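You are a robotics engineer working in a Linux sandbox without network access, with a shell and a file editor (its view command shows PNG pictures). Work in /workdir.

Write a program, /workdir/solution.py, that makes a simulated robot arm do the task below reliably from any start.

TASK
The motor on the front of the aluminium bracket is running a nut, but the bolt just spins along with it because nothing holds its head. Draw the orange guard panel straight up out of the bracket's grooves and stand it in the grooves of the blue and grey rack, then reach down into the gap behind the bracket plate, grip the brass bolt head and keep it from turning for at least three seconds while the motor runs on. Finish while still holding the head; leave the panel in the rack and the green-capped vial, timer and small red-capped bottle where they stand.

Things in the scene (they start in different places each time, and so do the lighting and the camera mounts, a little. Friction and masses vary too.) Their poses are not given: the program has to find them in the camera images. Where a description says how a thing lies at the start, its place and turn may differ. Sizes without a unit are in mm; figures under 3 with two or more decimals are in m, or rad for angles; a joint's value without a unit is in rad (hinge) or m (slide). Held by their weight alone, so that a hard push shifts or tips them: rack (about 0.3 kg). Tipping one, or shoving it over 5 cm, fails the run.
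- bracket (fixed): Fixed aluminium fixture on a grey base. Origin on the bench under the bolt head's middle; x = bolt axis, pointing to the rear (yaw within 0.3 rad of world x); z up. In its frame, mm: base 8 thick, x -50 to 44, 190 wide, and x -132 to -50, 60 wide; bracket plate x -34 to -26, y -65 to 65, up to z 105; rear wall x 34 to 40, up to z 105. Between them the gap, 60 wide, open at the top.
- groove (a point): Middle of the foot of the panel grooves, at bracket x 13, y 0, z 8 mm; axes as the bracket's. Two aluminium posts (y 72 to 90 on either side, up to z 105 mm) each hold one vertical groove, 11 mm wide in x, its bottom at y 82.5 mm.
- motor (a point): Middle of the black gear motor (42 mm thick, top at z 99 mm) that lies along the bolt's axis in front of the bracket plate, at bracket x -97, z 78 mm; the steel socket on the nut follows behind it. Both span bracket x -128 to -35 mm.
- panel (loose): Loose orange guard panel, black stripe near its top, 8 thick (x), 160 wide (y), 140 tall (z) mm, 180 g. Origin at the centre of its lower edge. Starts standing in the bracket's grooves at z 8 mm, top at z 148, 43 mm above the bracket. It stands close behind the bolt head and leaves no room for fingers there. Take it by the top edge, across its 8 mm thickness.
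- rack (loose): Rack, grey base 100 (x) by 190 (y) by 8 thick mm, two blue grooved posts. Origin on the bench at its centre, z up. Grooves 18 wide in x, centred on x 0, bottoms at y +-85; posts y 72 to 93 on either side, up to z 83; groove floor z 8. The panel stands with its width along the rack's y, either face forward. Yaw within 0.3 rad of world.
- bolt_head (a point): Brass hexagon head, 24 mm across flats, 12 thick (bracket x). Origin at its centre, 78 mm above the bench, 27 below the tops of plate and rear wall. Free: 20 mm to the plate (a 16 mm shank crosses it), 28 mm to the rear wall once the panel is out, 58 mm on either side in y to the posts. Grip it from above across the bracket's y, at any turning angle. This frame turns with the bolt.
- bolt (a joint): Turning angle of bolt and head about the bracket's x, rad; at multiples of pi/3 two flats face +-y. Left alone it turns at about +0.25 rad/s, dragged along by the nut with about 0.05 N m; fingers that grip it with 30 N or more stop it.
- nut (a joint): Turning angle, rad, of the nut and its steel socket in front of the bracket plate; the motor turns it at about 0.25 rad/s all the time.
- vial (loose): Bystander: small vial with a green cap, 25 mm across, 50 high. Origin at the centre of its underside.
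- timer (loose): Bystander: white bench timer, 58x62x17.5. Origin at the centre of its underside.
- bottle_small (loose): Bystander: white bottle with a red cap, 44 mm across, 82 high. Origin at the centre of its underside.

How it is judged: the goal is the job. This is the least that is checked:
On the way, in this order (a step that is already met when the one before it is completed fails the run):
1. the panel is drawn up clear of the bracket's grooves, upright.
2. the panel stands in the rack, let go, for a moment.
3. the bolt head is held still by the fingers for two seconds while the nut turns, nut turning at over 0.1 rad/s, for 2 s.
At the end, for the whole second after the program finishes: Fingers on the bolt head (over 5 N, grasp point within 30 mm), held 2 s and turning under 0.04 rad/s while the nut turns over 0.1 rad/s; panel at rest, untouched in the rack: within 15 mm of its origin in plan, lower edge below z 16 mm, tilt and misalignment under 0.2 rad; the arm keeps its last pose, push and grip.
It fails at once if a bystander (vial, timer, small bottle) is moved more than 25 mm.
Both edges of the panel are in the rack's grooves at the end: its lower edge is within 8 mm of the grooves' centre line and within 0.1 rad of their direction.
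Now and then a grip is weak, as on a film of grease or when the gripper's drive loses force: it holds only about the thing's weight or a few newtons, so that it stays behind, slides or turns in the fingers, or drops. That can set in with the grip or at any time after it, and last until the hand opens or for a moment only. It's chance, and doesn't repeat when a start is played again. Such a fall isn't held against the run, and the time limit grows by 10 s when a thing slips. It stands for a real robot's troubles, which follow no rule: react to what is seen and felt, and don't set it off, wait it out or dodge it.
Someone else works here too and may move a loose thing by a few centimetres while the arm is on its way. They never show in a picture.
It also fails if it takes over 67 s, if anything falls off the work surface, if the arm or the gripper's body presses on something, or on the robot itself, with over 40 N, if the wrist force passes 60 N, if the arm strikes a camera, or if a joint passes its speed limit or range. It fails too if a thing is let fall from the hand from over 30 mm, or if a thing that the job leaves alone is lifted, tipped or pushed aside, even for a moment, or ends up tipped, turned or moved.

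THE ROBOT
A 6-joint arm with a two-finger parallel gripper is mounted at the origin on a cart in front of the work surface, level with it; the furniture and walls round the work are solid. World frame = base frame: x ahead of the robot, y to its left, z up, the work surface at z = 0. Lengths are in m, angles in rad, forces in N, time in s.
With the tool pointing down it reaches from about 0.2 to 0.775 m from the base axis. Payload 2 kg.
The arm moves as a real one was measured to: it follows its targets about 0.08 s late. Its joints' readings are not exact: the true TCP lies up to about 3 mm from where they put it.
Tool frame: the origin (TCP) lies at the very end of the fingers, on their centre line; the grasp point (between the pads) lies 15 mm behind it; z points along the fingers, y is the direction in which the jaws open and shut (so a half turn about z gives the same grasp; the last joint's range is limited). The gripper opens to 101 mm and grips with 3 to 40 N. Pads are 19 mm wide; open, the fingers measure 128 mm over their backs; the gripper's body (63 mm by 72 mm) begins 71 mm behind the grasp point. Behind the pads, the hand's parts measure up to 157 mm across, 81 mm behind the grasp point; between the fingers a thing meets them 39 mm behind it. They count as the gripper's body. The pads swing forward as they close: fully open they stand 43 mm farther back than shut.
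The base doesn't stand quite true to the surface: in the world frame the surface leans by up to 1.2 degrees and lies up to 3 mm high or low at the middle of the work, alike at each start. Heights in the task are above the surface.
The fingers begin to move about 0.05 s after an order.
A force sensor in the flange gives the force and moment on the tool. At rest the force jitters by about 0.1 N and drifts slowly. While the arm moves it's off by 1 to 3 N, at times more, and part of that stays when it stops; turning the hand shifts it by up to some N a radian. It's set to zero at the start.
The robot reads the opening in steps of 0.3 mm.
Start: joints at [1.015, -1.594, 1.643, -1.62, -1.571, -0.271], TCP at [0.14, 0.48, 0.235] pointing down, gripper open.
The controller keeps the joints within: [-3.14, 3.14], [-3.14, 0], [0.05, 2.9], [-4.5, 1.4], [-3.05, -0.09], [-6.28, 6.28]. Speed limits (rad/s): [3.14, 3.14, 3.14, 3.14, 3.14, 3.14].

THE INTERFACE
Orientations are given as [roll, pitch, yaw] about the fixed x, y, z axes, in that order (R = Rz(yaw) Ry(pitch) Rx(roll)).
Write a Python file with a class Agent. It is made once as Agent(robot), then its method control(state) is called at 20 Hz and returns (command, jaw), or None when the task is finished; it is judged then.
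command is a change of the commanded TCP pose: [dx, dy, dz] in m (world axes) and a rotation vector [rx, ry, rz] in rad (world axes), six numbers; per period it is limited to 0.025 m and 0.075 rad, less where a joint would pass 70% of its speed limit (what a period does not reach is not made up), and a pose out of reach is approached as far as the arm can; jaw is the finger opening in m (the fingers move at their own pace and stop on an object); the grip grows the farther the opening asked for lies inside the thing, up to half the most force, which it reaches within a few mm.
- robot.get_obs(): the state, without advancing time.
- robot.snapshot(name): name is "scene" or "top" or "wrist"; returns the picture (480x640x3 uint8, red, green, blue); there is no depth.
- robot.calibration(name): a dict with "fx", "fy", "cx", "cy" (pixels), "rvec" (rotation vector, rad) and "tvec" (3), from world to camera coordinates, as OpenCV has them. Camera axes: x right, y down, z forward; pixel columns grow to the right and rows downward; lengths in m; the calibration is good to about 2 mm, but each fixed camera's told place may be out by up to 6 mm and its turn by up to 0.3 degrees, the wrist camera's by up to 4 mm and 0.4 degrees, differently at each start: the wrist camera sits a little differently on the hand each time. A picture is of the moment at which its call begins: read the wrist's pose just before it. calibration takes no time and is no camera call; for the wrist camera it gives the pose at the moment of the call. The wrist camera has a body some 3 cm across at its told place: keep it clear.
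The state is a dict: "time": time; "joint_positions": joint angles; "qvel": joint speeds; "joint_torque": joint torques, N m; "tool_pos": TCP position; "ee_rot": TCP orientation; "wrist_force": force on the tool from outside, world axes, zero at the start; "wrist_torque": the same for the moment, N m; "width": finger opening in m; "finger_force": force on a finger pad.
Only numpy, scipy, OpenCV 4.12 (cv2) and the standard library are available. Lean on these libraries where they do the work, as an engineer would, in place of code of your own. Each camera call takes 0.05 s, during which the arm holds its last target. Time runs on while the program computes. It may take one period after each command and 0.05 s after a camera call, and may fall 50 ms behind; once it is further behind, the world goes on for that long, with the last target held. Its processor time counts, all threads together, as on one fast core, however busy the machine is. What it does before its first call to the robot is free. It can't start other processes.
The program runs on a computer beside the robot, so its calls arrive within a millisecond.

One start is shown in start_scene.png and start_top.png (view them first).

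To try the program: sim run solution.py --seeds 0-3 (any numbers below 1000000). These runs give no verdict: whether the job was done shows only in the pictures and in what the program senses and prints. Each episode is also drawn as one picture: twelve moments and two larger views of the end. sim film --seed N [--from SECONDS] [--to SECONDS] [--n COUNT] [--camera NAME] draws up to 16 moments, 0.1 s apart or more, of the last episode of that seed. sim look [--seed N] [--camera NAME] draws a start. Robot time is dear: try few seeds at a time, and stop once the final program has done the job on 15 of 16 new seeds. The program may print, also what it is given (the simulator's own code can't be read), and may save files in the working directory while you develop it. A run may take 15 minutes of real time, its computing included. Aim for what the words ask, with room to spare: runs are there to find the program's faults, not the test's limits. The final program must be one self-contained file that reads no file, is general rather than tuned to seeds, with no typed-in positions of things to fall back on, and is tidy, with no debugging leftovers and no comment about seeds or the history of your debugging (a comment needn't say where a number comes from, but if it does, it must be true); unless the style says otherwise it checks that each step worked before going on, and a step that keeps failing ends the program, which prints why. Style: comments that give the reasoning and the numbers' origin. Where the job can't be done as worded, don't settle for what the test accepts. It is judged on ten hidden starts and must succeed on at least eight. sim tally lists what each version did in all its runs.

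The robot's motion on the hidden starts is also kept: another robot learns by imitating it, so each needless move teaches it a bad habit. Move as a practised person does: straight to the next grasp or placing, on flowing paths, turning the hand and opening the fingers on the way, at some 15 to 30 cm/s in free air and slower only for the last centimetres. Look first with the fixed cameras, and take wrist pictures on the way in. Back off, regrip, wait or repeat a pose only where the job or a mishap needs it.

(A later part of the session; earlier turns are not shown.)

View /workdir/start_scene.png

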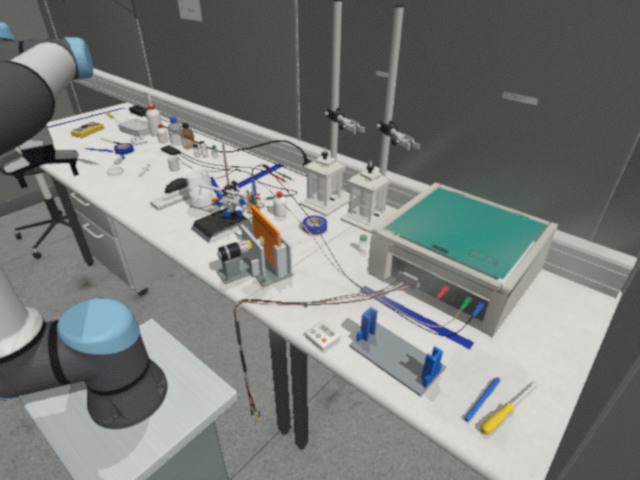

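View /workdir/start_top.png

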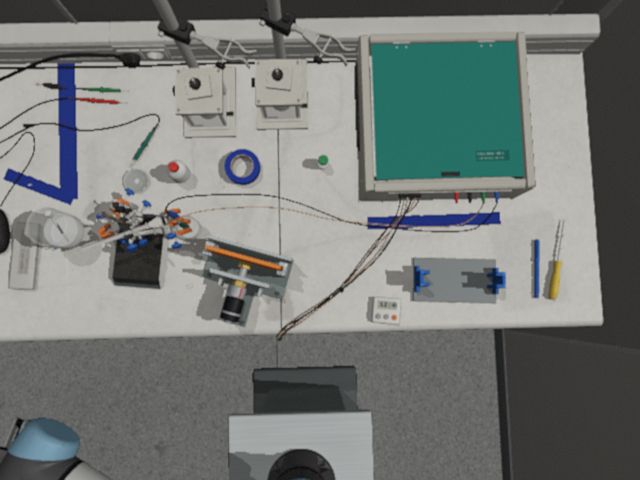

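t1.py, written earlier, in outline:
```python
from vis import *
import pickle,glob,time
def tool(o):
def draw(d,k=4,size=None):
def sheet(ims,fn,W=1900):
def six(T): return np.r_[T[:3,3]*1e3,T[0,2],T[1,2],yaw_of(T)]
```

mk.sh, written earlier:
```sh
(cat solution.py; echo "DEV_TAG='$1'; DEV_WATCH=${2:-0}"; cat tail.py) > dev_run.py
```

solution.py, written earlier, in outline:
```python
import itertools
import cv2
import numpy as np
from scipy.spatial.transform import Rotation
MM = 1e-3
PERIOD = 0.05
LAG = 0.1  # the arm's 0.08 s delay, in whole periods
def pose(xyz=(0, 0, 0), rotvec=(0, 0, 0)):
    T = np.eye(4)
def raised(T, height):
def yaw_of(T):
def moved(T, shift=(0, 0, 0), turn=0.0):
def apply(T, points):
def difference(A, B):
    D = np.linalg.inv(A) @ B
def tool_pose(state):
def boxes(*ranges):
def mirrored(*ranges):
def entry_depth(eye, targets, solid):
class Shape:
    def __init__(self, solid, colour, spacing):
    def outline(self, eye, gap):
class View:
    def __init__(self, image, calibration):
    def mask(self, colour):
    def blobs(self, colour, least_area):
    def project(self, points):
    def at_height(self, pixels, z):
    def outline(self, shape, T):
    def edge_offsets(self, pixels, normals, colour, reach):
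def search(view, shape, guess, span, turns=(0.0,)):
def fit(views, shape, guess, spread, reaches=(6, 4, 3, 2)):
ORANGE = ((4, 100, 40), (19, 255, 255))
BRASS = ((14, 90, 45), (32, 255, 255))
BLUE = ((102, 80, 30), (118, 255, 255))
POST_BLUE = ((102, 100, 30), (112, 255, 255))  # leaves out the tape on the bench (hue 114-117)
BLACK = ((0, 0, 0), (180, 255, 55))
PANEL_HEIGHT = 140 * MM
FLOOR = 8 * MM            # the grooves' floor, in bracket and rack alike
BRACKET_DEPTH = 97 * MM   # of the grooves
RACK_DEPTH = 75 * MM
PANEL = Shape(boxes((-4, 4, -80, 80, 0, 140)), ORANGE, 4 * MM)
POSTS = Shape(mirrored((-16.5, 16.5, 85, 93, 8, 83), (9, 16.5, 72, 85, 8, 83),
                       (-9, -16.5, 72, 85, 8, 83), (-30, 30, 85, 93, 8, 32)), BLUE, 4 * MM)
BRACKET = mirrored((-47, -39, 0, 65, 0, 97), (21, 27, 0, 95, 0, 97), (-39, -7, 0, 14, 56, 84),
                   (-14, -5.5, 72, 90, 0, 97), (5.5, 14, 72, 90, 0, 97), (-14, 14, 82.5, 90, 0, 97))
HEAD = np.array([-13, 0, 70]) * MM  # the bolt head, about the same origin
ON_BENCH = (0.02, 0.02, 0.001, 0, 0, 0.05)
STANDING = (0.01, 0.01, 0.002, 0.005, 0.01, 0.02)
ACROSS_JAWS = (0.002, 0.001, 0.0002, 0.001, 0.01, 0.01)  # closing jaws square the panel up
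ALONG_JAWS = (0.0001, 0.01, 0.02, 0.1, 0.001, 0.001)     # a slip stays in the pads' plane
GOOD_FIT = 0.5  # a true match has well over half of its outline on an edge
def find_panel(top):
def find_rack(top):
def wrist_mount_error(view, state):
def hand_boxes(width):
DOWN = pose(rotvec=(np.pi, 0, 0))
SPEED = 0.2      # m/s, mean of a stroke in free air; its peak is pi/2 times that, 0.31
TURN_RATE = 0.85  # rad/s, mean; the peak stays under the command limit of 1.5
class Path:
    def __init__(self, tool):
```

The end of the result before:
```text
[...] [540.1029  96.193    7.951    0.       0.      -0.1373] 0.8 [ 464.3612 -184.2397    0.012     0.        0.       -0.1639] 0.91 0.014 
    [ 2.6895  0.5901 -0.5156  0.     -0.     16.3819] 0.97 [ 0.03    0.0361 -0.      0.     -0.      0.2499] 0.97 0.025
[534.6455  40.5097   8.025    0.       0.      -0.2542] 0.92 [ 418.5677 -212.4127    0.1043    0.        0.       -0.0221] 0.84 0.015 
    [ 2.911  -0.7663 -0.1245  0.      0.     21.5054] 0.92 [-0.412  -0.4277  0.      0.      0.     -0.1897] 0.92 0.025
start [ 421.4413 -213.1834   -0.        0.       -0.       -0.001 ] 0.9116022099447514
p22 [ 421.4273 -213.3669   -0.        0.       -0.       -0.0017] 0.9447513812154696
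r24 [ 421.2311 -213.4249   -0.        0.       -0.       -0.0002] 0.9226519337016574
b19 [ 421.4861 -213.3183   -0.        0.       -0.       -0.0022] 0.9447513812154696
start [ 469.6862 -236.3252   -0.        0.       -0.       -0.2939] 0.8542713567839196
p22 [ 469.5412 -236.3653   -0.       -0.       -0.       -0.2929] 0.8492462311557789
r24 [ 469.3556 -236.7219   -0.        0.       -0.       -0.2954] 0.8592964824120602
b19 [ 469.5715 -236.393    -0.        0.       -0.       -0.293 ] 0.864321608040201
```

```bash
cd /workdir; sh mk.sh a 1; sim run dev_run.py --seeds 0-1
cat > an.py <<'E'
from solution import *
import pickle,sys
np.set_printoptions(precision=3,suppress=True,linewidth=220)
def six(T): return np.r_[(T[:3,3]*1e3).round(1),T[0,2],T[1,2],yaw_of(T)]
D=pickle.load(open(sys.argv[1],'rb'));V=[]
for d in D['views']: v=View.__new__(View);v.__dict__=d;V.append(v)
ims=[]
for t,idx,n,g,T,q in D['fits']:
    v=V[idx[-1]];print('%.2f'%t,v.name,n,six(T),'d',difference(g,T)*1e3,round(q,2))
    if n!='pads' and v.name!='top':
        k=2 if v.name=='wrist' else 3
        p,nn,_=v.outline(PANEL if n=='panel' else POSTS,T)
        if len(p)==0: continue
        im=cv2.resize(v.image,None,fx=k,fy=k,interpolation=cv2.INTER_CUBIC)
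        for a in p: cv2.circle(im,tuple(np.round((a+.5)*k-.5).astype(int)),1,(0,255,0),-1)
        lo=np.maximum((p.min(0)-25)*k,0).astype(int);hi=((p.max(0)+25)*k).astype(int)
        ims.append(cv2.putText(im[lo[1]:hi[1],lo[0]:hi[0]].copy(),'%.2f'%t,(2,14),0,.5,(255,0,0),2))
for v in V:
    if v.name=='wrist' and v.t>D['fits'][-1][0]: ims.append(cv2.putText(cv2.resize(v.image[150:330,200:380],None,fx=2,fy=2),'%.2f'%v.t,(2,14),0,.5,(255,0,0),2))
from t1 import sheet
sheet(ims,'dev/a.png')
if len(sys.argv)>2:
  a,b,c=map(float,sys.argv[2:5]);pp=None
  for i,(st,p,j,cpu,h) in enumerate(D['log']):
    sp=0 if pp is None else np.linalg.norm(st['tool_pos']-pp['tool_pos'])/(st['time']-pp['time']);pp=st
    if a<=st['time']<=b and i%c==0: print('%.2f'%st['time'],(st['tool_pos']*1e3).round(1),'v%.2f'%sp,st['wrist_force'].round(1),'w%.1f f%.1f j%.0f'%(st['width']*1e3,st['finger_force'],j*1e3),'cpu%.0f'%(cpu*1e3),'' if h is None else (h[:3,3]*1e3).round(1))
E
```

```text
seed 0: ran (16.7 s)
  peaks (forces smoothed over 0.04 s; joint_speed as a share of its limit): {'wrist_N': 13.21, 'joint_speed': 0.58}
  printed:
    15.25 s  done: the panel stands in the rack and the bolt head is held
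    dev/r_a_6620.pkl
seed 1: ran (20.35 s)
  peaks (forces smoothed over 0.04 s; joint_speed as a share of its limit): {'wrist_N': 13.92, 'joint_speed': 0.52}
  printed:
     5.45 s  the panel slipped in the fingers and was put back
    18.90 s  done: the panel stands in the rack and the bolt head is held
    dev/r_a_6343.pkl
seed 0 drawn, picture: /workdir/pics/film_10_0.png
seed 1 drawn, picture: /workdir/pics/film_10_1.png
2 run
```

```bash
cd /workdir; python3 an.py dev/r_a_6343.pkl 3 8 1; python3 an.py dev/r_a_6620.pkl 2.5 13 1
```

View /workdir/dev/a.png

View /workdir/pics/film_10_0.png

```text
0.00 top panel [511.5   116.6     8.      0.      0.      0.266] d [ 7.147  2.35  -0.047 -0.     0.     5.963] 0.84
0.00 top posts [ 443.3   -450.8      0.      -0.      -0.       0.118] d [  0.432   2.541   0.006   0.     -0.    -12.167] 0.21
0.00 top posts [ 432.    -296.7      0.       0.       0.       0.023] d [ 0.128 -0.363  0.045 -0.     0.     0.644] 0.92
0.00 scene posts [ 439.1   -304.6     -0.2      0.      -0.       0.026] d [ 0.009  0.592 -0.233  0.     0.     2.927] 0.98
0.00 wrist pads [185.1   553.9   410.7    -0.002  -0.      1.288] d [-1.738 -1.958 -1.946  2.049 -0.838 -1.884] 0.49
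2.10 wrist panel [512.9   108.6     8.1     0.005   0.001   0.256] d [ -1.023   2.068   0.114   0.28    5.027 -10.847] 0.82
2.50 wrist panel [513.1   107.6     6.9     0.012   0.003   0.266] d [-0.014 -0.054 -1.134 -0.318  7.405 10.298] 0.89
2.85 wrist panel [512.9   108.2     6.1     0.013   0.004   0.265] d [-0.083 -0.159 -0.793 -0.842  1.075 -0.957] 0.91
3.65 scene posts [ 439.1   -304.7     -0.2      0.      -0.       0.025] d [-0.03  -0.046 -0.     0.     0.    -0.479] 0.98
3.90 wrist panel [512.7   108.5     6.1     0.013   0.005   0.264] d [-0.15   0.305 -0.005 -0.588  0.546 -0.877] 0.96
4.30 wrist panel [512.6   108.1     6.4     0.013   0.008   0.264] d [  0.001  -0.386 -18.116  -3.568   0.048   0.007] 0.85
4.45 wrist panel [513.    108.4     6.7     0.012   0.007   0.264] d [-0.059  0.311 -9.908  1.415  0.569 -0.136] 0.86
6.00 scene posts [ 439.2   -304.6     -0.2      0.      -0.       0.025] d [ 0.028 -0.025 -0.     0.     0.    -0.667] 0.98
6.00 scene panel [ 459.4   -301.2      7.6     -0.014   -0.       0.026] d [ -0.263  -0.     -0.25    0.002 -14.311  -0.008] 0.02
6.00 scene panel [517.7   112.9     6.2     0.005   0.      0.245] d [  1.725   0.738   0.106   1.838  -8.619 -20.106] 0.9
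6.00 wrist panel [512.6   108.2     6.1     0.012   0.008   0.265] d [ 0.378 -0.684 -0.082 -3.583  0.015  0.311] 0.93
6.50 scene posts [ 439.1   -304.6     -0.2      0.      -0.       0.026] d [-0.014 -0.01  -0.     0.     0.    -0.285] 0.98
6.90 wrist panel [512.6   108.1     6.1     0.012   0.008   0.265] d [-0.141  0.349 -0.002 -0.145  0.614 -0.055] 0.96
7.30 wrist panel [512.4   108.2    24.2     0.014   0.008   0.265] d [-0.005 -0.022 -0.17   0.005  0.035  0.092] 0.94
7.70 wrist panel [513.4   108.3    81.4     0.013   0.009   0.265] d [-0.003 -0.122  0.078 -1.102  0.015 -0.016] 1.0
9.45 scene posts [ 439.1   -304.7     -0.2      0.      -0.       0.026] d [-0.047 -0.057 -0.     0.     0.    -0.286] 0.98
9.45 wrist panel [ 448.3   -230.9    129.4      0.013    0.008    0.065] d [-0.021 -0.325  0.32  -2.7    0.165  0.045] 0.99
9.45 wrist posts [ 432.6   -311.8      1.1      0.013    0.004    0.022] d [-0.232 -0.918  0.028  0.005  0.017  0.108] 0.48
10.00 scene posts [ 439.3   -304.6     -0.2      0.      -0.       0.022] d [ 0.217 -0.048 -0.     0.     0.    -3.524] 0.99
10.00 wrist panel [ 434.6   -299.6    105.7      0.014    0.001    0.024] d [-0.013  0.278 -0.351  2.928  0.098 -0.011] 1.0
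10.00 wrist posts [ 433.5   -305.9      1.3      0.013    0.004    0.021] d [-0.148  0.894  0.23  -0.01   0.107 -0.611] 0.9
11.45 scene posts [ 439.9   -304.6     -0.2      0.      -0.       0.019] d [ 0.757  0.019 -0.     0.     0.    -7.014] 0.72
11.45 scene posts [ 439.9   -304.6     -0.2      0.      -0.       0.019] d [ 0.8    0.022 -0.     0.     0.    -6.829] 0.72
11.45 scene panel [ 444.3   -301.7      2.7      0.007    0.005    0.014] d [  2.739   1.114  -5.081  -4.372   7.164 -11.851] 0.92
3.00 [514.3 108.1 168.9] v0.08 [0.8 1.7 1.1] w36.1 f0.0 j36 cpu0 
3.05 [514.4 108.1 163. ] v0.12 [ 1.6  1.2 -0. ] w36.1 f0.0 j36 cpu0 
3.10 [514.3 108.1 156.7] v0.13 [1.2 1.9 0.1] w36.1 f0.0 j36 cpu0 
3.15 [514.3 108.2 150.5] v0.12 [1.9 2.2 0.6] w36.1 f0.0 j36 cpu0 
3.20 [514.3 108.3 144.6] v0.12 [ 2.4  2.  -0.3] w36.1 f0.0 j36 cpu0 
3.25 [514.2 108.4 139. ] v0.11 [ 2.3  2.6 -0.8] w36.1 f0.0 j36 cpu0 
3.30 [514.2 108.5 133.8] v0.10 [ 1.   1.9 -0.1] w36.1 f0.0 j36 cpu0 
3.35 [514.2 108.6 129. ] v0.10 [ 0.8  1.4 -0.2] w36.1 f0.0 j36 cpu0 
3.40 [514.2 108.6 124.6] v0.09 [1.6 1.5 0.5] w36.1 f0.0 j36 cpu0 
3.45 [514.1 108.7 120.9] v0.08 [1.4 2.4 0.5] w36.1 f0.0 j18 cpu0 
3.50 [514.1 108.7 117.7] v0.06 [ 1.6  2.4 -0.8] w36.1 f0.0 j18 cpu0 
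3.55 [514.1 108.7 115.2] v0.05 [ 2.   2.6 -0.7] w31.0 f0.0 j18 cpu0 
3.60 [514.1 108.7 113.3] v0.04 [ 1.9  2.  -0.8] w24.7 f0.0 j18 cpu0 
3.65 [514.1 108.7 112. ] v0.03 [ 1.4  1.9 -0.7] w18.7 f0.0 j0 cpu7 
3.75 [514.1 108.7 111.1] v0.01 [ 1.9  2.2 -0.3] w17.9 f0.0 j0 cpu0 
3.80 [514.2 108.7 111.1] v0.00 [ 1.7  2.3 -0.3] w13.1 f0.0 j0 cpu0 
3.85 [514.2 108.7 111.1] v0.00 [4.1 4.1 2.4] w7.4 f18.4 j0 cpu1 
3.90 [514.3 108.7 111.2] v0.00 [1.5 2.4 1.4] w7.4 f18.7 j0 cpu11 [  0.3  -0.1 105.1]
4.00 [514.3 108.7 111.3] v0.00 [ 1.7  2.3 -0.8] w7.4 f18.4 j0 cpu1 [  0.3  -0.1 105.1]
4.05 [514.2 108.7 111.5] v0.01 [ 1.3  2.5 -1.4] w7.7 f8.8 j0 cpu0 [  0.3  -0.1 105.1]
4.10 [514.1 108.7 112.8] v0.03 [ 1.4  2.4 -1.9] w8.0 f6.2 j0 cpu0 [  0.3  -0.1 105.1]
4.15 [514.2 108.7 115.3] v0.05 [ 1.9  1.9 -1.2] w8.0 f5.9 j0 cpu0 [  0.3  -0.1 105.1]
4.20 [514.2 108.8 119. ] v0.07 [ 1.5  1.4 -1.5] w8.0 f5.7 j0 cpu0 [  0.3  -0.1 105.1]
4.25 [514.3 108.8 123.8] v0.10 [ 1.4  1.4 -1.6] w8.0 f4.6 j0 cpu0 [  0.3  -0.1 105.1]
4.30 [514.4 108.8 129.6] v0.12 [ 2.   2.1 -1.4] w7.7 f5.0 j0 cpu6 [ -0.1  -0.2 123.2]
4.40 [515.  108.8 139.1] v0.10 [1.3 1.9 0.7] w7.7 f5.0 j0 cpu0 [ -0.1  -0.2 123.2]
4.45 [514.9 108.8 139.9] v0.02 [ 1.2  1.5 -0.8] w7.7 f5.0 j0 cpu6 [  0.2  -0.2 133.1]
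4.55 [514.7 108.8 139.9] v0.00 [ 1.6  1.5 -1. ] w7.7 f5.1 j0 cpu0 [  0.2  -0.2 133.1]
4.60 [514.6 108.8 140. ] v0.00 [ 1.7  1.6 -1.2] w7.7 f5.1 j0 cpu0 [  0.2  -0.2 133.1]
4.65 [514.6 108.7 140.6] v0.01 [ 1.6  1.3 -0.9] w7.7 f5.1 j0 cpu0 [  0.2  -0.2 133.1]
4.70 [514.7 108.6 141.3] v0.02 [ 1.3  1.7 -0.9] w7.7 f5.1 j0 cpu0 [  0.2  -0.2 133.1]
4.75 [514.8 108.5 141.7] v0.01 [ 1.5  2.6 -0.4] w7.7 f5.1 j0 cpu0 [  0.2  -0.2 133.1]
4.80 [514.9 108.4 141.5] v0.01 [1.7 2.5 0.5] w7.7 f5.2 j0 cpu0 [  0.2  -0.2 133.1]
4.85 [514.9 108.3 140.8] v0.01 [1.9 2.  0.7] w7.7 f5.3 j0 cpu0 [  0.2  -0.2 133.1]
4.90 [514.8 108.3 139.8] v0.02 [1.3 2.  0.9] w7.7 f5.5 j0 cpu0 [  0.2  -0.2 133.1]
4.95 [514.8 108.3 138.8] v0.02 [1.4 1.4 0.5] w7.7 f5.8 j0 cpu0 [  0.2  -0.2 133.1]
5.00 [514.8 108.3 137.8] v0.02 [1.1 1.4 0.9] w7.7 f6.0 j0 cpu0 [  0.2  -0.2 133.1]
5.05 [514.8 108.3 136.8] v0.02 [1.1 2.  0.9] w7.7 f6.2 j0 cpu0 [  0.2  -0.2 133.1]
5.10 [514.7 108.3 135.8] v0.02 [1.6 2.5 0.7] w7.7 f6.4 j0 cpu0 [  0.2  -0.2 133.1]
5.15 [514.7 108.3 134.8] v0.02 [1.6 2.2 1.5] w7.7 f6.2 j0 cpu0 [  0.2  -0.2 133.1]
5.20 [514.7 108.3 133.8] v0.02 [1.4 2.3 1.1] w7.7 f5.9 j0 cpu0 [  0.2  -0.2 133.1]
5.25 [514.7 108.3 132.8] v0.02 [1.2 2.5 0.5] w7.7 f5.9 j0 cpu0 [  0.2  -0.2 133.1]
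5.30 [514.7 108.3 131.8] v0.02 [1.3 1.9 1.1] w7.7 f5.9 j0 cpu0 [  0.2  -0.2 133.1]
5.35 [514.7 108.3 130.8] v0.02 [1.3 1.6 1. ] w7.7 f5.9 j0 cpu0 [  0.2  -0.2 133.1]
5.40 [514.7 108.2 129.8] v0.02 [1.3 1.6 1.1] w7.7 f5.9 j0 cpu0 [  0.2  -0.2 133.1]
5.45 [514.7 108.2 128.8] v0.02 [1.2 1.5 0.9] w7.7 f5.9 j36 cpu1 
5.50 [514.6 108.2 127.9] v0.02 [1.4 1.6 0.2] w7.7 f5.9 j36 cpu0 
5.55 [514.5 108.2 128.2] v0.00 [1.6 1.9 0.4] w12.8 f0.0 j36 cpu0 
5.60 [514.6 108.2 128.6] v0.01 [1.  2.2 0.3] w19.0 f0.0 j36 cpu0 
5.65 [514.7 108.2 128.8] v0.00 [1.  2.  0.1] w25.6 f0.0 j36 cpu0 
5.70 [514.7 108.2 128.8] v0.00 [1.1 1.9 0.2] w31.8 f0.0 j36 cpu0 
5.75 [514.7 108.2 128.8] v0.00 [1.2 2.1 0.1] w35.8 f0.0 j36 cpu0 
5.80 [514.7 108.2 128.8] v0.00 [1.1 2.  0.3] w36.1 f0.0 j36 cpu0 
5.85 [514.7 108.2 128.8] v0.00 [1.1 2.  0.2] w36.1 f0.0 j36 cpu0 
5.90 [514.6 108.2 128.8] v0.00 [1.1 2.  0.3] w36.1 f0.0 j36 cpu0 
5.95 [514.7 108.2 128.8] v0.00 [1. 2. 0.] w36.1 f0.0 j36 cpu0 
6.00 [514.6 108.2 128.8] v0.00 [0.7 1.7 0.2] w36.1 f0.0 j36 cpu52 
6.25 [514.7 108.3 128.7] v0.00 [1.  2.2 0.7] w36.1 f0.0 j36 cpu0 
6.30 [514.7 108.3 128. ] v0.01 [1.2 1.9 0.6] w36.1 f0.0 j36 cpu0 
6.35 [514.7 108.4 125.8] v0.04 [0.9 1.6 0.5] w36.1 f0.0 j36 cpu0 
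6.40 [514.5 108.5 122.3] v0.07 [1.3 2.6 1.2] w36.1 f0.0 j36 cpu0 
6.45 [514.3 108.7 118.2] v0.08 [ 2.   2.  -0.2] w36.1 f0.0 j36 cpu0 
6.50 [513.9 108.9 114.4] v0.07 [ 1.9  1.5 -0.6] w36.1 f0.0 j0 cpu6 
6.60 [513.7 109.  111.2] v0.03 [ 1.9  2.4 -0.3] w36.1 f0.0 j0 cpu0 
6.65 [513.8 109.  111. ] v0.00 [1.8 2.3 0.2] w31.0 f0.0 j0 cpu0 
6.70 [513.8 109.  111. ] v0.00 [1.7 2.1 0.3] w24.7 f0.0 j0 cpu0 
6.75 [513.8 109.  111. ] v0.00 [1.9 2.3 0.4] w18.2 f0.0 j0 cpu0 
6.80 [513.9 109.  111. ] v0.00 [1.7 2.3 0.1] w11.9 f0.0 j0 cpu0 
6.85 [514.  109.  111.2] v0.00 [ 1.8  1.5 -0.3] w7.4 f18.2 j0 cpu0 
6.90 [513.9 109.  111.1] v0.00 [1.8 2.4 1.4] w7.4 f18.7 j0 cpu8 [ -0.   -0.1 105. ]
7.00 [513.9 109.  111.2] v0.00 [ 2.2  2.2 -0.7] w7.4 f18.3 j0 cpu0 [ -0.   -0.1 105. ]
7.05 [513.7 109.  111.4] v0.01 [ 2.1  1.8 -2.9] w7.4 f18.1 j0 cpu0 [ -0.   -0.1 105. ]
7.10 [513.6 109.  112.7] v0.02 [ 1.2  2.  -2.6] w7.4 f18.1 j0 cpu0 [ -0.   -0.1 105. ]
7.15 [513.6 109.  115.1] v0.05 [ 1.3  2.7 -2.8] w7.4 f18.1 j0 cpu0 [ -0.   -0.1 105. ]
7.20 [513.7 109.  118.8] v0.07 [ 0.9  1.9 -3.2] w7.4 f18.1 j0 cpu0 [ -0.   -0.1 105. ]
7.25 [513.7 109.1 123.5] v0.10 [ 1.   1.8 -3.3] w7.4 f18.1 j0 cpu0 [ -0.   -0.1 105. ]
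7.30 [513.8 109.1 129.3] v0.12 [ 1.2  1.1 -3.6] w7.4 f18.1 j0 cpu6 [ -0.1  -0.1 105.2]
7.40 [514.4 109.1 139.4] v0.10 [ 1.7  1.6 -3.5] w7.4 f18.2 j0 cpu0 [ -0.1  -0.1 105.2]
7.45 [513.9 109.2 144.2] v0.10 [ 1.5  2.2 -3.1] w7.4 f18.1 j0 cpu0 [ -0.1  -0.1 105.2]
7.50 [514.1 109.2 151.6] v0.15 [ 1.5  1.6 -2. ] w7.4 f18.1 j0 cpu0 [ -0.1  -0.1 105.2]
7.55 [514.3 109.2 160. ] v0.17 [ 1.   1.1 -2.5] w7.4 f18.1 j0 cpu0 [ -0.1  -0.1 105.2]
7.60 [514.5 109.3 168.8] v0.18 [ 1.3  2.1 -2.9] w7.4 f18.1 j0 cpu0 [ -0.1  -0.1 105.2]
7.65 [514.7 109.3 177.7] v0.18 [ 1.   1.  -2.1] w7.4 f18.1 j0 cpu0 [ -0.1  -0.1 105.2]
7.70 [514.8 109.3 186.5] v0.18 [ 1.4  1.3 -1.8] w7.4 f18.1 j0 cpu6 [ -0.2  -0.1 105.1]
7.80 [515.3 109.4 199.1] v0.13 [ 1.1  1.7 -2.2] w7.4 f18.2 j0 cpu0 [ -0.2  -0.1 105.1]
7.85 [514.8 109.4 204. ] v0.10 [ 0.6  2.7 -3.5] w7.4 f18.1 j0 cpu0 [ -0.2  -0.1 105.1]
7.90 [515.  109.4 210.6] v0.13 [ 1.1  2.  -2. ] w7.4 f18.1 j0 cpu0 [ -0.2  -0.1 105.1]
7.95 [515.2 109.4 217.2] v0.13 [ 2.6  2.1 -1.1] w7.4 f18.1 j0 cpu0 [ -0.2  -0.1 105.1]
8.00 [515.2 109.  223.1] v0.12 [ 1.2  2.9 -1.3] w7.4 f18.1 j0 cpu0 [ -0.2  -0.1 105.1]
0.00 top panel [529.4    56.7     7.9     0.      0.     -0.296] d [ 4.407  2.534 -0.093 -0.    -0.     4.23 ] 0.95
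0.00 top posts [ 471.    -235.9      0.2      0.       0.      -0.303] d [-0.475  0.107  0.211 -0.     0.     5.871] 0.93
0.00 scene posts [ 469.7   -236.3      0.       0.       0.      -0.294] d [-3.177 -3.586 -0.182  0.     0.     9.179] 0.85
0.00 wrist pads [188.6   552.4   411.5    -0.002  -0.      1.289] d [-2.153  1.829 -2.769  1.781 -1.034 -2.682] 0.49
2.35 wrist panel [522.     54.7     8.      0.006  -0.002  -0.294] d [-0.123  3.186  0.132 -0.159  5.91   2.417] 0.91
2.75 wrist panel [522.3    54.8     5.8     0.01   -0.003  -0.288] d [-0.679  1.118 -2.206  0.378  4.657  5.442] 0.9
3.10 wrist panel [521.7    54.1     5.      0.013  -0.001  -0.293] d [-0.264  0.036 -0.851 -3.043  1.674 -4.868] 0.9
3.90 scene posts [ 469.6   -236.4      0.       0.      -0.      -0.294] d [-0.078 -0.042 -0.     0.     0.     0.431] 0.86
4.20 wrist panel [521.4    54.6     5.      0.015  -0.001  -0.296] d [-0.715  0.333 -0.007 -0.648  2.53  -2.407] 0.96
4.60 wrist panel [521.     54.     22.7     0.018   0.006  -0.296] d [ 0.013 -0.643 -0.413 -7.026 -0.095  0.075] 0.95
5.00 wrist panel [522.     53.8    79.8     0.018   0.006  -0.295] d [-0.005 -0.098 -0.054 -0.596  0.03   0.048] 1.0
6.15 scene posts [ 469.5   -236.4      0.       0.      -0.      -0.294] d [-0.137 -0.064  0.     0.     0.     0.519] 0.85
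6.15 wrist panel [ 483.7   -145.2    127.5      0.016    0.006   -0.299] d [ 0.01  -0.52   0.445 -4.263 -0.088  0.216] 1.0
6.15 wrist posts [ 465.6   -237.9     -2.3      0.013   -0.001   -0.301] d [-1.05  -0.06  -0.109 -0.141  0.086 -0.232] 0.89
6.70 scene posts [ 469.4   -236.6      0.       0.      -0.      -0.295] d [-0.184 -0.328 -0.     0.     0.    -1.399] 0.86
6.70 wrist panel [ 467.8   -232.     102.5      0.012   -0.006   -0.301] d [ 0.017  0.612  0.134  5.037 -0.134  0.107] 0.98
6.70 wrist posts [ 466.1   -236.5     -1.8      0.013   -0.001   -0.302] d [-0.87   0.519  0.552  0.009  0.036 -1.443] 0.81
8.10 scene posts [ 469.6   -236.9      0.       0.      -0.      -0.299] d [ 0.075 -0.617  0.     0.     0.    -5.203] 0.66
8.10 scene posts [ 469.6 -237.     0.     0.    -0.    -0.3] d [ 0.122 -0.632  0.     0.     0.    -5.497] 0.66
8.10 scene panel [ 474.    -233.5      5.5      0.002    0.002   -0.303] d [ 1.216  1.201 -2.504 -3.046  1.623 -8.86 ] 0.88
2.50 [483.2 107.  233.3] v0.14 [-1.2  1.  -0.1] w36.1 f0.0 j36 cpu0 
2.55 [488.9 100.4 231.9] v0.18 [-0.2  0.4  0.1] w36.1 f0.0 j36 cpu0 
2.60 [494.3  93.6 229.6] v0.18 [-0.4 -0.4 -0.1] w36.1 f0.0 j36 cpu1 
2.65 [499.2  87.  226.6] v0.17 [0.3 0.2 0.1] w36.1 f0.0 j36 cpu0 
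2.70 [503.5  81.  223.1] v0.16 [-0.2  0.8 -0.7] w36.1 f0.0 j36 cpu0 
2.75 [507.2  75.4 219.1] v0.16 [ 0.2  0.8 -0.4] w36.1 f0.0 j36 cpu19 
2.85 [511.6  68.3 212.3] v0.11 [-0.7  0.2  0.9] w36.1 f0.0 j36 cpu0 
2.90 [513.7  65.7 209.1] v0.09 [0.2 0.1 1.2] w36.1 f0.0 j36 cpu0 
2.95 [516.   62.5 204.2] v0.13 [0.1 0.3 1.2] w36.1 f0.0 j36 cpu0 
3.00 [518.2  59.7 198.4] v0.14 [-0.5 -1.3  0.5] w36.1 f0.0 j36 cpu0 
3.05 [520.2  57.5 192.2] v0.14 [ 0.4 -0.7  0.7] w36.1 f0.0 j36 cpu0 
3.10 [521.7  55.9 185.6] v0.14 [0.6 0.7 0.6] w36.1 f0.0 j36 cpu26 
3.20 [522.7  54.6 175.8] v0.10 [-0.6 -0.2  0.9] w36.1 f0.0 j36 cpu0 
3.25 [523.3  54.4 171.6] v0.09 [ 0.1 -0.1  1.6] w36.1 f0.0 j36 cpu0 
3.30 [523.4  54.4 165.6] v0.12 [-0.1 -0.1 -0.2] w36.1 f0.0 j36 cpu0 
3.35 [523.3  54.3 159.1] v0.13 [-0.4 -0.9  0.5] w36.1 f0.0 j36 cpu0 
3.40 [523.3  54.3 152.7] v0.13 [-0.8 -0.1  0.5] w36.1 f0.0 j36 cpu0 
3.45 [523.2  54.3 146.6] v0.12 [-0.5  0.2  0.9] w36.1 f0.0 j36 cpu1 
3.50 [523.2  54.2 140.8] v0.12 [ 0.3  0.7 -0.5] w36.1 f0.0 j36 cpu0 
3.55 [523.1  54.1 135.4] v0.11 [ 0.  -0.3 -0.6] w36.1 f0.0 j36 cpu0 
3.60 [523.1  54.1 130.3] v0.10 [-0.7  0.  -1. ] w36.1 f0.0 j36 cpu0 
3.65 [523.   54.  125.8] v0.09 [-0.6  0.3 -0.5] w36.1 f0.0 j36 cpu0 
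3.70 [523.   54.  121.7] v0.08 [-0.2  0.  -0. ] w36.1 f0.0 j18 cpu0 
3.75 [523.   54.  118.2] v0.07 [-0.2  0.4 -0.8] w36.1 f0.0 j18 cpu0 
3.80 [523.   54.  115.3] v0.06 [ 0.1 -0.2  0.1] w31.0 f0.0 j18 cpu0 
3.85 [523.   54.  113.1] v0.05 [-0.1 -0.1  0.1] w24.7 f0.0 j18 cpu0 
3.90 [523.   54.  111.5] v0.03 [ 0.  -0.2 -0.6] w18.7 f0.0 j0 cpu10 
4.00 [523.   54.  110.1] v0.01 [-0.7  0.6  0. ] w17.9 f0.0 j0 cpu1 
4.05 [523.  54. 110.] v0.00 [-0.4  0.5 -0. ] w13.1 f0.0 j0 cpu0 
4.10 [523.1  54.  110. ] v0.00 [ 5.5 -1.9  2.5] w7.4 f18.9 j0 cpu0 
4.15 [523.2  54.  110.1] v0.00 [-0.8  0.4  2.8] w7.4 f19.8 j0 cpu0 
4.20 [523.2  54.  110.1] v0.00 [-0.5  0.3  2.3] w7.4 f19.7 j0 cpu9 [  0.3  -0.7 105.1]
4.30 [523.3  53.9 110.2] v0.00 [-0.1  0.2  0.2] w7.4 f19.3 j0 cpu0 [  0.3  -0.7 105.1]
4.35 [523.1  54.  110.4] v0.01 [-0.3 -0.2 -3.3] w7.4 f18.9 j0 cpu0 [  0.3  -0.7 105.1]
4.40 [523.   54.  111.6] v0.02 [-0.8  0.3 -3.3] w7.4 f18.9 j0 cpu0 [  0.3  -0.7 105.1]
4.45 [522.9  54.  114. ] v0.05 [ 0.2  0.4 -3.9] w7.4 f18.9 j0 cpu0 [  0.3  -0.7 105.1]
4.50 [523.   54.  117.7] v0.07 [-0.   0.  -3.6] w7.4 f18.9 j0 cpu0 [  0.3  -0.7 105.1]
4.55 [523.1  54.  122.4] v0.10 [ 0.4  0.9 -4. ] w7.4 f18.9 j0 cpu0 [  0.3  -0.7 105.1]
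4.60 [523.2  54.  128.2] v0.12 [ 0.2  0.6 -3.4] w7.4 f18.9 j0 cpu5 [ -0.3  -0.7 105.6]
4.70 [523.7  53.9 138.3] v0.10 [-0.1 -0.1 -3.6] w7.4 f18.9 j0 cpu0 [ -0.3  -0.7 105.6]
4.75 [523.3  54.  143.1] v0.10 [-0.6 -0.8 -4.1] w7.4 f18.9 j0 cpu0 [ -0.3  -0.7 105.6]
4.80 [523.4  54.  150.5] v0.15 [-0.5 -0.1 -4. ] w7.4 f18.9 j0 cpu0 [ -0.3  -0.7 105.6]
4.85 [523.6  53.9 158.9] v0.17 [ 0.1 -0.8 -3.6] w7.4 f18.9 j0 cpu0 [ -0.3  -0.7 105.6]
4.90 [523.8  53.9 167.7] v0.18 [ 0.3 -0.4 -2.7] w7.4 f18.9 j0 cpu0 [ -0.3  -0.7 105.6]
4.95 [524.   53.9 176.6] v0.18 [ 0.3  0.2 -2.9] w7.4 f18.9 j0 cpu0 [ -0.3  -0.7 105.6]
5.00 [524.1  53.9 185.4] v0.18 [ 0.3 -0.4 -2.8] w7.4 f18.9 j0 cpu9 [ -0.4  -0.7 105.6]
5.10 [524.6  53.9 198. ] v0.13 [-0.8  0.2 -4.3] w7.4 f19.0 j0 cpu0 [ -0.4  -0.7 105.6]
5.15 [524.2  53.9 202.9] v0.10 [-1.9 -0.3 -4.7] w7.4 f18.9 j0 cpu0 [ -0.4  -0.7 105.6]
5.20 [524.3  53.9 209.5] v0.13 [-0.1 -0.6 -3.6] w7.4 f18.9 j0 cpu0 [ -0.4  -0.7 105.6]
5.25 [524.5  53.8 216.1] v0.13 [-0.3 -1.3 -2.1] w7.4 f18.9 j0 cpu0 [ -0.4  -0.7 105.6]
5.30 [524.5  53.2 222. ] v0.12 [ 0.8  1.  -3. ] w7.4 f18.9 j0 cpu0 [ -0.4  -0.7 105.6]
5.35 [524.2  51.5 226.8] v0.10 [ 0.2  1.4 -1.2] w7.4 f18.9 j0 cpu0 [ -0.4  -0.7 105.6]
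5.40 [523.7  48.3 230.5] v0.10 [-0.4  1.8 -3.1] w7.4 f18.9 j0 cpu0 [ -0.4  -0.7 105.6]
5.45 [522.8  43.6 233. ] v0.11 [-0.2  1.5 -1.5] w7.4 f18.9 j0 cpu0 [ -0.4  -0.7 105.6]
5.50 [521.6  37.3 234.3] v0.13 [-0.6  1.  -2.2] w7.4 f18.9 j0 cpu0 [ -0.4  -0.7 105.6]
5.55 [520.   29.7 234.7] v0.16 [ 0.1  2.1 -1. ] w7.4 f18.9 j0 cpu0 [ -0.4  -0.7 105.6]
5.60 [518.2  20.6 234.8] v0.18 [-0.2  1.7 -1.9] w7.4 f18.9 j0 cpu0 [ -0.4  -0.7 105.6]
5.65 [516.2  10.3 234.8] v0.21 [-0.7  1.2 -1.7] w7.4 f18.9 j0 cpu0 [ -0.4  -0.7 105.6]
5.70 [513.9  -1.1 234.8] v0.23 [ 0.2  0.9 -2. ] w7.4 f18.9 j0 cpu0 [ -0.4  -0.7 105.6]
5.75 [511.5 -13.6 234.8] v0.25 [ 0.4  0.5 -1.9] w7.4 f18.9 j0 cpu0 [ -0.4  -0.7 105.6]
5.80 [508.9 -26.9 234.8] v0.27 [ 0.4  0.9 -2.1] w7.4 f18.9 j0 cpu0 [ -0.4  -0.7 105.6]
5.85 [506.1 -40.9 234.8] v0.29 [ 0.2  0.6 -2.8] w7.4 f18.9 j0 cpu0 [ -0.4  -0.7 105.6]
5.90 [503.3 -55.5 234.8] v0.30 [-0.4 -0.9 -1.2] w7.4 f18.9 j0 cpu0 [ -0.4  -0.7 105.6]
5.95 [500.3 -70.6 234.8] v0.31 [ 1.4  0.7 -1.7] w7.4 f18.9 j0 cpu0 [ -0.4  -0.7 105.6]
6.00 [497.3 -85.8 234.8] v0.31 [ 1.3  1.4 -1.8] w7.4 f18.9 j0 cpu0 [ -0.4  -0.7 105.6]
6.05 [ 494.3 -101.2  234.8] v0.31 [-0.   0.6 -2. ] w7.4 f18.9 j0 cpu0 [ -0.4  -0.7 105.6]
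6.10 [ 491.3 -116.5  234.5] v0.31 [ 0.3  1.3 -1.3] w7.4 f18.9 j0 cpu0 [ -0.4  -0.7 105.6]
6.15 [ 488.4 -131.5  233.8] v0.31 [-0.4  0.8 -1.3] w7.4 f18.9 j0 cpu31 [ -0.9  -0.7 105.2]
6.30 [ 483.6 -154.2  231.6] v0.16 [-0.   4.6 -1.6] w7.4 f19.0 j0 cpu0 [ -0.9  -0.7 105.2]
6.35 [ 482.5 -161.8  230.5] v0.16 [-0.1  2.2 -0.8] w7.4 f19.0 j0 cpu0 [ -0.9  -0.7 105.2]
6.40 [ 480.6 -173.1  228.4] v0.23 [-0.5  0.7 -2.5] w7.4 f19.0 j0 cpu0 [ -0.9  -0.7 105.2]
6.45 [ 478.7 -184.9  225.5] v0.24 [-0.3  0.6 -2.4] w7.4 f19.0 j0 cpu0 [ -0.9  -0.7 105.2]
6.50 [ 476.7 -196.   222.4] v0.23 [-1.4 -0.5 -2.7] w7.4 f19.0 j0 cpu0 [ -0.9  -0.7 105.2]
6.55 [ 474.8 -206.2  219.2] v0.22 [-1.5 -1.1 -2.6] w7.4 f19.0 j0 cpu0 [ -0.9  -0.7 105.2]
6.60 [ 473.  -215.1  216. ] v0.19 [-0.5 -1.1 -2.5] w7.4 f19.0 j0 cpu0 [ -0.9  -0.7 105.2]
6.65 [ 471.5 -222.7  212.9] v0.17 [ 0.6 -0.7 -2.7] w7.4 f19.0 j0 cpu0 [ -0.9  -0.7 105.2]
6.70 [ 470.3 -228.8  210. ] v0.14 [ 1.1 -0.4 -2. ] w7.4 f19.0 j0 cpu35 [ -0.3  -0.7 105. ]
6.85 [ 468.8 -235.7  205.9] v0.05 [ 0.3  1.1 -1.3] w7.4 f19.0 j0 cpu0 [ -0.3  -0.7 105. ]
6.90 [ 468.8 -236.9  204.5] v0.04 [-0.6 -0.  -0. ] w7.4 f19.0 j0 cpu0 [ -0.3  -0.7 105. ]
6.95 [ 468.7 -237.7  201.8] v0.06 [-0.6 -0.3 -1. ] w7.4 f19.0 j0 cpu0 [ -0.3  -0.7 105. ]
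7.00 [ 468.7 -237.8  198.2] v0.07 [-0.3  0.2 -1.7] w7.4 f19.0 j0 cpu0 [ -0.3  -0.7 105. ]
7.05 [ 468.8 -237.5  194. ] v0.08 [-0.2 -0.3 -1. ] w7.4 f19.0 j0 cpu0 [ -0.3  -0.7 105. ]
7.10 [ 468.8 -237.3  189.1] v0.10 [-0.   0.8 -0.9] w7.4 f19.0 j0 cpu0 [ -0.3  -0.7 105. ]
7.15 [ 468.8 -237.2  183.4] v0.11 [ 0.2  0.4 -0.6] w7.4 f19.0 j0 cpu0 [ -0.3  -0.7 105. ]
7.20 [ 468.7 -237.2  176.9] v0.13 [-0.2  0.6 -1.7] w7.4 f19.0 j0 cpu1 [ -0.3  -0.7 105. ]
7.25 [ 468.6 -237.2  169.9] v0.14 [-0.4  0.1 -2.8] w7.4 f19.0 j0 cpu0 [ -0.3  -0.7 105. ]
7.30 [ 468.5 -237.2  162.5] v0.15 [-0.1 -0.3 -2.3] w7.4 f19.0 j0 cpu0 [ -0.3  -0.7 105. ]
7.35 [ 468.4 -237.1  154.9] v0.15 [ 0.7  0.2 -1.3] w7.4 f19.0 j0 cpu0 [ -0.3  -0.7 105. ]
7.40 [ 468.2 -237.1  147.6] v0.15 [-0.2  0.3 -1.3] w7.4 f19.0 j0 cpu1 [ -0.3  -0.7 105. ]
7.45 [ 468.1 -237.1  140.5] v0.14 [-0.1  0.7 -2.5] w7.4 f19.0 j0 cpu0 [ -0.3  -0.7 105. ]
7.50 [ 468. -237.  134.] v0.13 [-0.   0.5 -2. ] w7.4 f19.0 j0 cpu0 [ -0.3  -0.7 105. ]
7.55 [ 467.9 -237.   128.2] v0.12 [ 0.3  0.6 -2.6] w7.4 f19.0 j0 cpu0 [ -0.3  -0.7 105. ]
7.60 [ 467.8 -237.   123.4] v0.10 [ 0.2  0.3 -3. ] w7.4 f19.0 j0 cpu0 [ -0.3  -0.7 105. ]
7.65 [ 467.7 -237.   119.5] v0.08 [-0.4 -0.2 -2.4] w7.4 f19.0 j0 cpu0 [ -0.3  -0.7 105. ]
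7.70 [ 467.7 -237.   116.3] v0.06 [-0.1  0.4 -2.9] w7.4 f19.0 j0 cpu0 [ -0.3  -0.7 105. ]
7.75 [ 467.7 -237.   114. ] v0.05 [-0.3  0.3 -2.6] w7.4 f19.0 j0 cpu0 [ -0.3  -0.7 105. ]
7.80 [ 467.8 -237.   112.7] v0.03 [0.5 3.9 8.4] w7.4 f20.9 j44 cpu0 
7.85 [ 468.3 -237.2  112.6] v0.01 [-0.6  4.5 15.2] w7.4 f21.3 j44 cpu0 
7.90 [ 467.9 -237.   112.5] v0.01 [-0.1  0.5  0.3] w12.5 f0.0 j44 cpu0 
7.95 [ 467.8 -237.   112.6] v0.00 [0.1 0.3 0.3] w18.7 f0.0 j44 cpu0 
8.00 [ 467.8 -237.   112.7] v0.00 [0.  0.3 0.4] w25.3 f0.0 j44 cpu0 
8.05 [ 467.8 -237.   112.7] v0.00 [0.2 0.5 0.1] w31.5 f0.0 j44 cpu0 
8.10 [ 467.8 -237.   112.7] v0.00 [0.3 0.6 0.5] w37.8 f0.0 j44 cpu50 
8.25 [ 467.8 -237.   112.8] v0.00 [ 0.1 -0.   0.2] w44.0 f0.0 j44 cpu0 
8.30 [ 467.7 -236.9  113.4] v0.01 [ 0.3  0.1 -0.6] w44.0 f0.0 j44 cpu0 
8.35 [ 467.6 -236.9  115.4] v0.04 [-0.5 -0.7 -0.6] w44.0 f0.0 j44 cpu0 
8.40 [ 467.6 -236.8  119.1] v0.07 [-0.3  0.1 -0.7] w44.0 f0.0 j44 cpu0 
8.45 [ 467.6 -236.9  124.4] v0.11 [-0.6  0.3 -0.6] w44.0 f0.0 j44 cpu0 
8.50 [ 467.7 -236.9  130.9] v0.13 [ 0.1  0.6 -1. ] w44.0 f0.0 j44 cpu0 
8.55 [ 467.7 -237.   138.1] v0.14 [-0.1 -0.  -0.8] w44.0 f0.0 j44 cpu0 
8.60 [ 467.8 -237.   145.6] v0.15 [ 0.4 -0.7 -0.9] w44.0 f0.0 j44 cpu0 
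8.65 [ 467.9 -237.   152.9] v0.15 [-0.1 -1.5 -0.8] w44.0 f0.0 j44 cpu0 
8.70 [ 468.  -236.7  159.4] v0.13 [-0.2 -0.8  0.5] w44.0 f0.0 j44 cpu0 
8.75 [ 468.2 -235.6  164.7] v0.11 [ 0.7 -0.1  0.2] w44.0 f0.0 j44 cpu0 
8.80 [ 468.5 -233.5  168.5] v0.09 [ 0.5 -0.3  0.1] w44.0 f0.0 j44 cpu0 
8.85 [ 468.9 -230.3  170.5] v0.08 [-0.5 -0.4 -0.2] w44.0 f0.0 j44 cpu0 
8.90 [ 469.5 -226.1  171.2] v0.09 [ 0.1 -1.7 -0.3] w44.0 f0.0 j44 cpu0 
8.95 [ 470.2 -220.8  171.2] v0.11 [-1.3 -1.9 -0.5] w44.0 f0.0 j44 cpu0 
9.00 [ 471.  -214.6  171.2] v0.12 [ 0.1 -1.8  0.7] w44.0 f0.0 j44 cpu0 
9.05 [ 472.  -207.6  171.2] v0.14 [-0.3 -1.8  0.1] w44.0 f0.0 j44 cpu0 
9.10 [ 473.2 -199.7  171.2] v0.16 [ 0.3 -1.3 -0.4] w44.0 f0.0 j44 cpu0 
9.15 [ 474.4 -190.9  171.2] v0.18 [ 1.9 -0.9  0.4] w44.0 f0.0 j44 cpu0 
9.20 [ 475.8 -181.5  171.2] v0.19 [ 1.7 -2.  -0.7] w44.0 f0.0 j44 cpu0 
9.25 [ 477.3 -171.4  171.2] v0.20 [ 1.9 -1.5  0.2] w44.0 f0.0 j44 cpu0 
9.30 [ 478.8 -160.6  171.2] v0.22 [ 1.7 -1.9 -0.8] w44.0 f0.0 j44 cpu0 
9.35 [ 480.4 -149.4  171.2] v0.23 [ 3.  -1.8 -0.6] w44.0 f0.0 j44 cpu0 
9.40 [ 482.1 -137.7  171.2] v0.24 [ 1.3 -2.3  1.2] w44.0 f0.0 j44 cpu0 
9.45 [ 483.8 -125.7  171.2] v0.24 [ 3.3 -2.1  0.9] w44.0 f0.0 j44 cpu0 
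9.50 [ 485.6 -113.4  171.3] v0.25 [ 2.4 -2.1  0.2] w44.0 f0.0 j44 cpu0 
9.55 [ 487.4 -101.   171.3] v0.25 [ 3.8 -2.4 -0.8] w44.0 f0.0 j44 cpu0 
9.60 [489.2 -88.4 171.3] v0.25 [ 5.4 -4.1  1.6] w44.0 f0.0 j44 cpu0 
9.65 [491.  -75.9 171.3] v0.25 [ 4.9 -4.4  0.3] w44.0 f0.0 j44 cpu0 
9.70 [492.7 -63.4 171.3] v0.25 [ 4.5 -3.1 -0.4] w44.0 f0.0 j44 cpu0 
9.75 [494.5 -51.2 171.3] v0.25 [ 4.  -4.7 -0.2] w44.0 f0.0 j44 cpu0 
9.80 [496.2 -39.2 171.3] v0.24 [ 4.6 -3.8  0.4] w44.0 f0.0 j44 cpu0 
9.85 [497.8 -27.6 171.3] v0.23 [ 4.4 -4.4  0.6] w44.0 f0.0 j44 cpu0 
9.90 [499.4 -16.5 171.2] v0.23 [ 3.6 -3.8 -0.6] w44.0 f0.0 j44 cpu0 
9.95 [501.   -5.9 170.9] v0.21 [ 4.1 -4.5 -0.5] w44.0 f0.0 j44 cpu0 
10.00 [502.4   4.1 170.2] v0.20 [ 4.6 -4.  -0.7] w44.0 f0.0 j44 cpu0 
10.05 [503.8  13.4 168.9] v0.19 [ 4.6 -4.1 -0.2] w44.0 f0.0 j44 cpu0 
10.10 [505.   22.  166.9] v0.18 [ 5.6 -5.8  0.5] w44.0 f0.0 j44 cpu0 
10.15 [506.1  29.8 164.4] v0.16 [ 4.9 -4.8 -0.4] w44.0 f0.0 j44 cpu0 
10.20 [507.1  36.7 161.4] v0.15 [ 4.1 -5.5 -0.7] w44.0 f0.0 j44 cpu0 
10.25 [507.8  42.6 157.7] v0.14 [ 3.4 -6.   0.3] w44.0 f0.0 j44 cpu6 
10.35 [508.7  49.8 151.8] v0.09 [ 4.3 -8.   0.3] w44.0 f0.0 j44 cpu0 
10.40 [509.3  52.2 148.8] v0.08 [ 4.5 -6.4  1.1] w44.0 f0.0 j44 cpu0 
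10.45 [509.6  54.9 144.4] v0.10 [ 4.4 -5.8 -0.1] w44.0 f0.0 j44 cpu0 
10.50 [509.8  57.  139.3] v0.11 [ 4.7 -6.9  1.1] w44.0 f0.0 j44 cpu0 
10.55 [509.8  58.2 133.8] v0.11 [ 5.  -6.7  0.9] w44.0 f0.0 j44 cpu1 
10.60 [509.7  58.8 128.2] v0.11 [ 5.2 -7.3  0.6] w44.0 f0.0 j44 cpu6 
10.70 [509.3  59.3 119.6] v0.09 [ 5.2 -7.   1.6] w44.0 f0.0 j44 cpu0 
10.75 [509.7  59.4 115.9] v0.08 [ 4.3 -7.5  1.5] w44.0 f0.0 j44 cpu0 
10.80 [509.7  59.5 110.5] v0.11 [ 4.  -7.7  0.5] w44.0 f0.0 j44 cpu0 
10.85 [509.6  59.5 104.8] v0.12 [ 4.2 -7.3 -0.3] w44.0 f0.0 j44 cpu0 
10.90 [509.5  59.4  99. ] v0.12 [ 5.4 -7.2 -0.2] w44.0 f0.0 j44 cpu0 
10.95 [509.5  59.4  93.4] v0.11 [ 5.5 -7.3 -0.2] w44.0 f0.0 j44 cpu0 
11.00 [509.4  59.3  88.1] v0.11 [ 4.9 -6.9 -0.7] w44.0 f0.0 j44 cpu0 
11.05 [509.4  59.3  83. ] v0.10 [ 5.5 -6.7  0.1] w44.0 f0.0 j44 cpu0 
11.10 [509.4  59.3  78.3] v0.09 [ 4.5 -7.9 -0.4] w44.0 f0.0 j44 cpu0 
11.15 [509.4  59.3  74. ] v0.09 [ 4.1 -6.8 -0.6] w44.0 f0.0 j44 cpu0 
11.20 [509.4  59.3  70.1] v0.08 [ 4.  -6.3 -0.6] w44.0 f0.0 j44 cpu0 
11.25 [509.4  59.3  66.8] v0.07 [ 4.4 -6.8  0.1] w44.0 f0.0 j44 cpu0 
11.30 [509.3  59.3  64. ] v0.06 [ 4.1 -7.2  0.1] w44.0 f0.0 j44 cpu0 
11.35 [509.3  59.3  61.6] v0.05 [ 4.1 -6.7 -0.1] w44.0 f0.0 j44 cpu1 
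11.40 [509.4  59.3  60. ] v0.03 [ 4.6 -7.  -0.1] w44.0 f0.0 j44 cpu0 
11.45 [509.3  59.3  58.8] v0.02 [ 4.6 -7.  -0.6] w44.0 f0.0 j0 cpu0 
11.50 [509.3  59.3  58.3] v0.01 [ 4.5 -6.7 -0.6] w44.0 f0.0 j0 cpu0 
11.55 [509.4  59.3  58.1] v0.00 [ 4.9 -6.5 -0.1] w38.9 f0.0 j0 cpu0 
11.60 [509.4  59.3  58.1] v0.00 [ 4.6 -6.7 -0.1] w32.7 f0.0 j0 cpu0 
11.65 [509.4  59.   58.1] v0.00 [ -0.9 -13.1  12.2] w26.7 f14.9 j0 cpu0 
11.70 [509.4  58.9  58.3] v0.00 [ 1.6 -9.3  4.2] w26.7 f17.7 j0 cpu0 
11.75 [509.3  58.9  58.3] v0.00 [ 2.3 -8.5  4.2] w26.7 f17.7 j0 cpu0 
11.80 [509.3  58.9  58.3] v0.00 [ 2.7 -7.6  4. ] w26.7 f17.7 j0 cpu0 
11.85 [509.3  58.9  58.3] v0.00 [ 2.5 -7.6  3.9] w26.7 f17.7 j0 cpu0 
11.90 [509.3  58.9  58.3] v0.00 [ 2.8 -7.5  3.7] w26.7 f17.7 j0 cpu0 
11.95 [509.3  58.9  58.3] v0.00 [ 2.7 -7.6  3.6] w26.7 f17.7 j0 cpu0 
12.00 [509.3  58.9  58.3] v0.00 [ 2.7 -7.5  3.9] w26.7 f17.7 j0 cpu0 
12.05 [509.3  58.9  58.3] v0.00 [ 2.5 -7.5  3.8] w26.7 f17.7 j0 cpu0 
12.15 [509.3  58.9  58.3] v0.00 [ 2.7 -7.5  3.8] w26.7 f17.7 j0 cpu0 
12.20 [509.3  58.9  58.3] v0.00 [ 2.8 -7.5  3.9] w26.7 f17.7 j0 cpu0 
12.25 [509.3  58.9  58.3] v0.00 [ 2.8 -7.5  3.8] w26.7 f17.7 j0 cpu0 
12.30 [509.3  58.9  58.3] v0.00 [ 2.6 -7.4  3.7] w26.7 f17.7 j0 cpu0 
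12.35 [509.3  58.9  58.3] v0.00 [ 2.9 -7.6  3.7] w26.7 f17.7 j0 cpu0 
12.40 [509.3  58.9  58.3] v0.00 [ 2.7 -7.4  4. ] w26.7 f17.7 j0 cpu0 
12.45 [509.3  58.9  58.3] v0.00 [ 2.7 -7.6  3.9] w26.7 f17.7 j0 cpu0 
12.50 [509.3  58.9  58.3] v0.00 [ 2.9 -7.6  4. ] w26.7 f17.7 j0 cpu0 
12.55 [509.3  58.9  58.3] v0.00 [ 2.8 -7.6  3.9] w26.7 f17.7 j0 cpu0 
12.60 [509.3  58.9  58.3] v0.00 [ 3.  -7.6  3.9] w26.7 f17.7 j0 cpu0 
12.65 [509.3  58.9  58.3] v0.00 [ 2.8 -7.5  3.9] w26.7 f17.7 j0 cpu0 
12.70 [509.3  58.9  58.3] v0.00 [ 2.9 -7.4  3.8] w26.7 f17.7 j0 cpu0 
12.75 [509.3  58.9  58.3] v0.00 [ 2.6 -7.6  3.9] w26.7 f17.7 j0 cpu0 
12.80 [509.3  58.9  58.3] v0.00 [ 2.8 -7.3  4. ] w26.7 f17.7 j0 cpu0 
12.90 [509.3  58.9  58.3] v0.00 [ 2.8 -7.3  4. ] w26.7 f17.7 j0 cpu0 
12.95 [509.3  58.9  58.3] v0.00 [ 2.6 -7.5  3.7] w26.7 f17.7 j0 cpu0 
13.00 [509.3  58.9  58.3] v0.00 [ 2.8 -7.5  3.7] w26.7 f17.7 j0 cpu0
```

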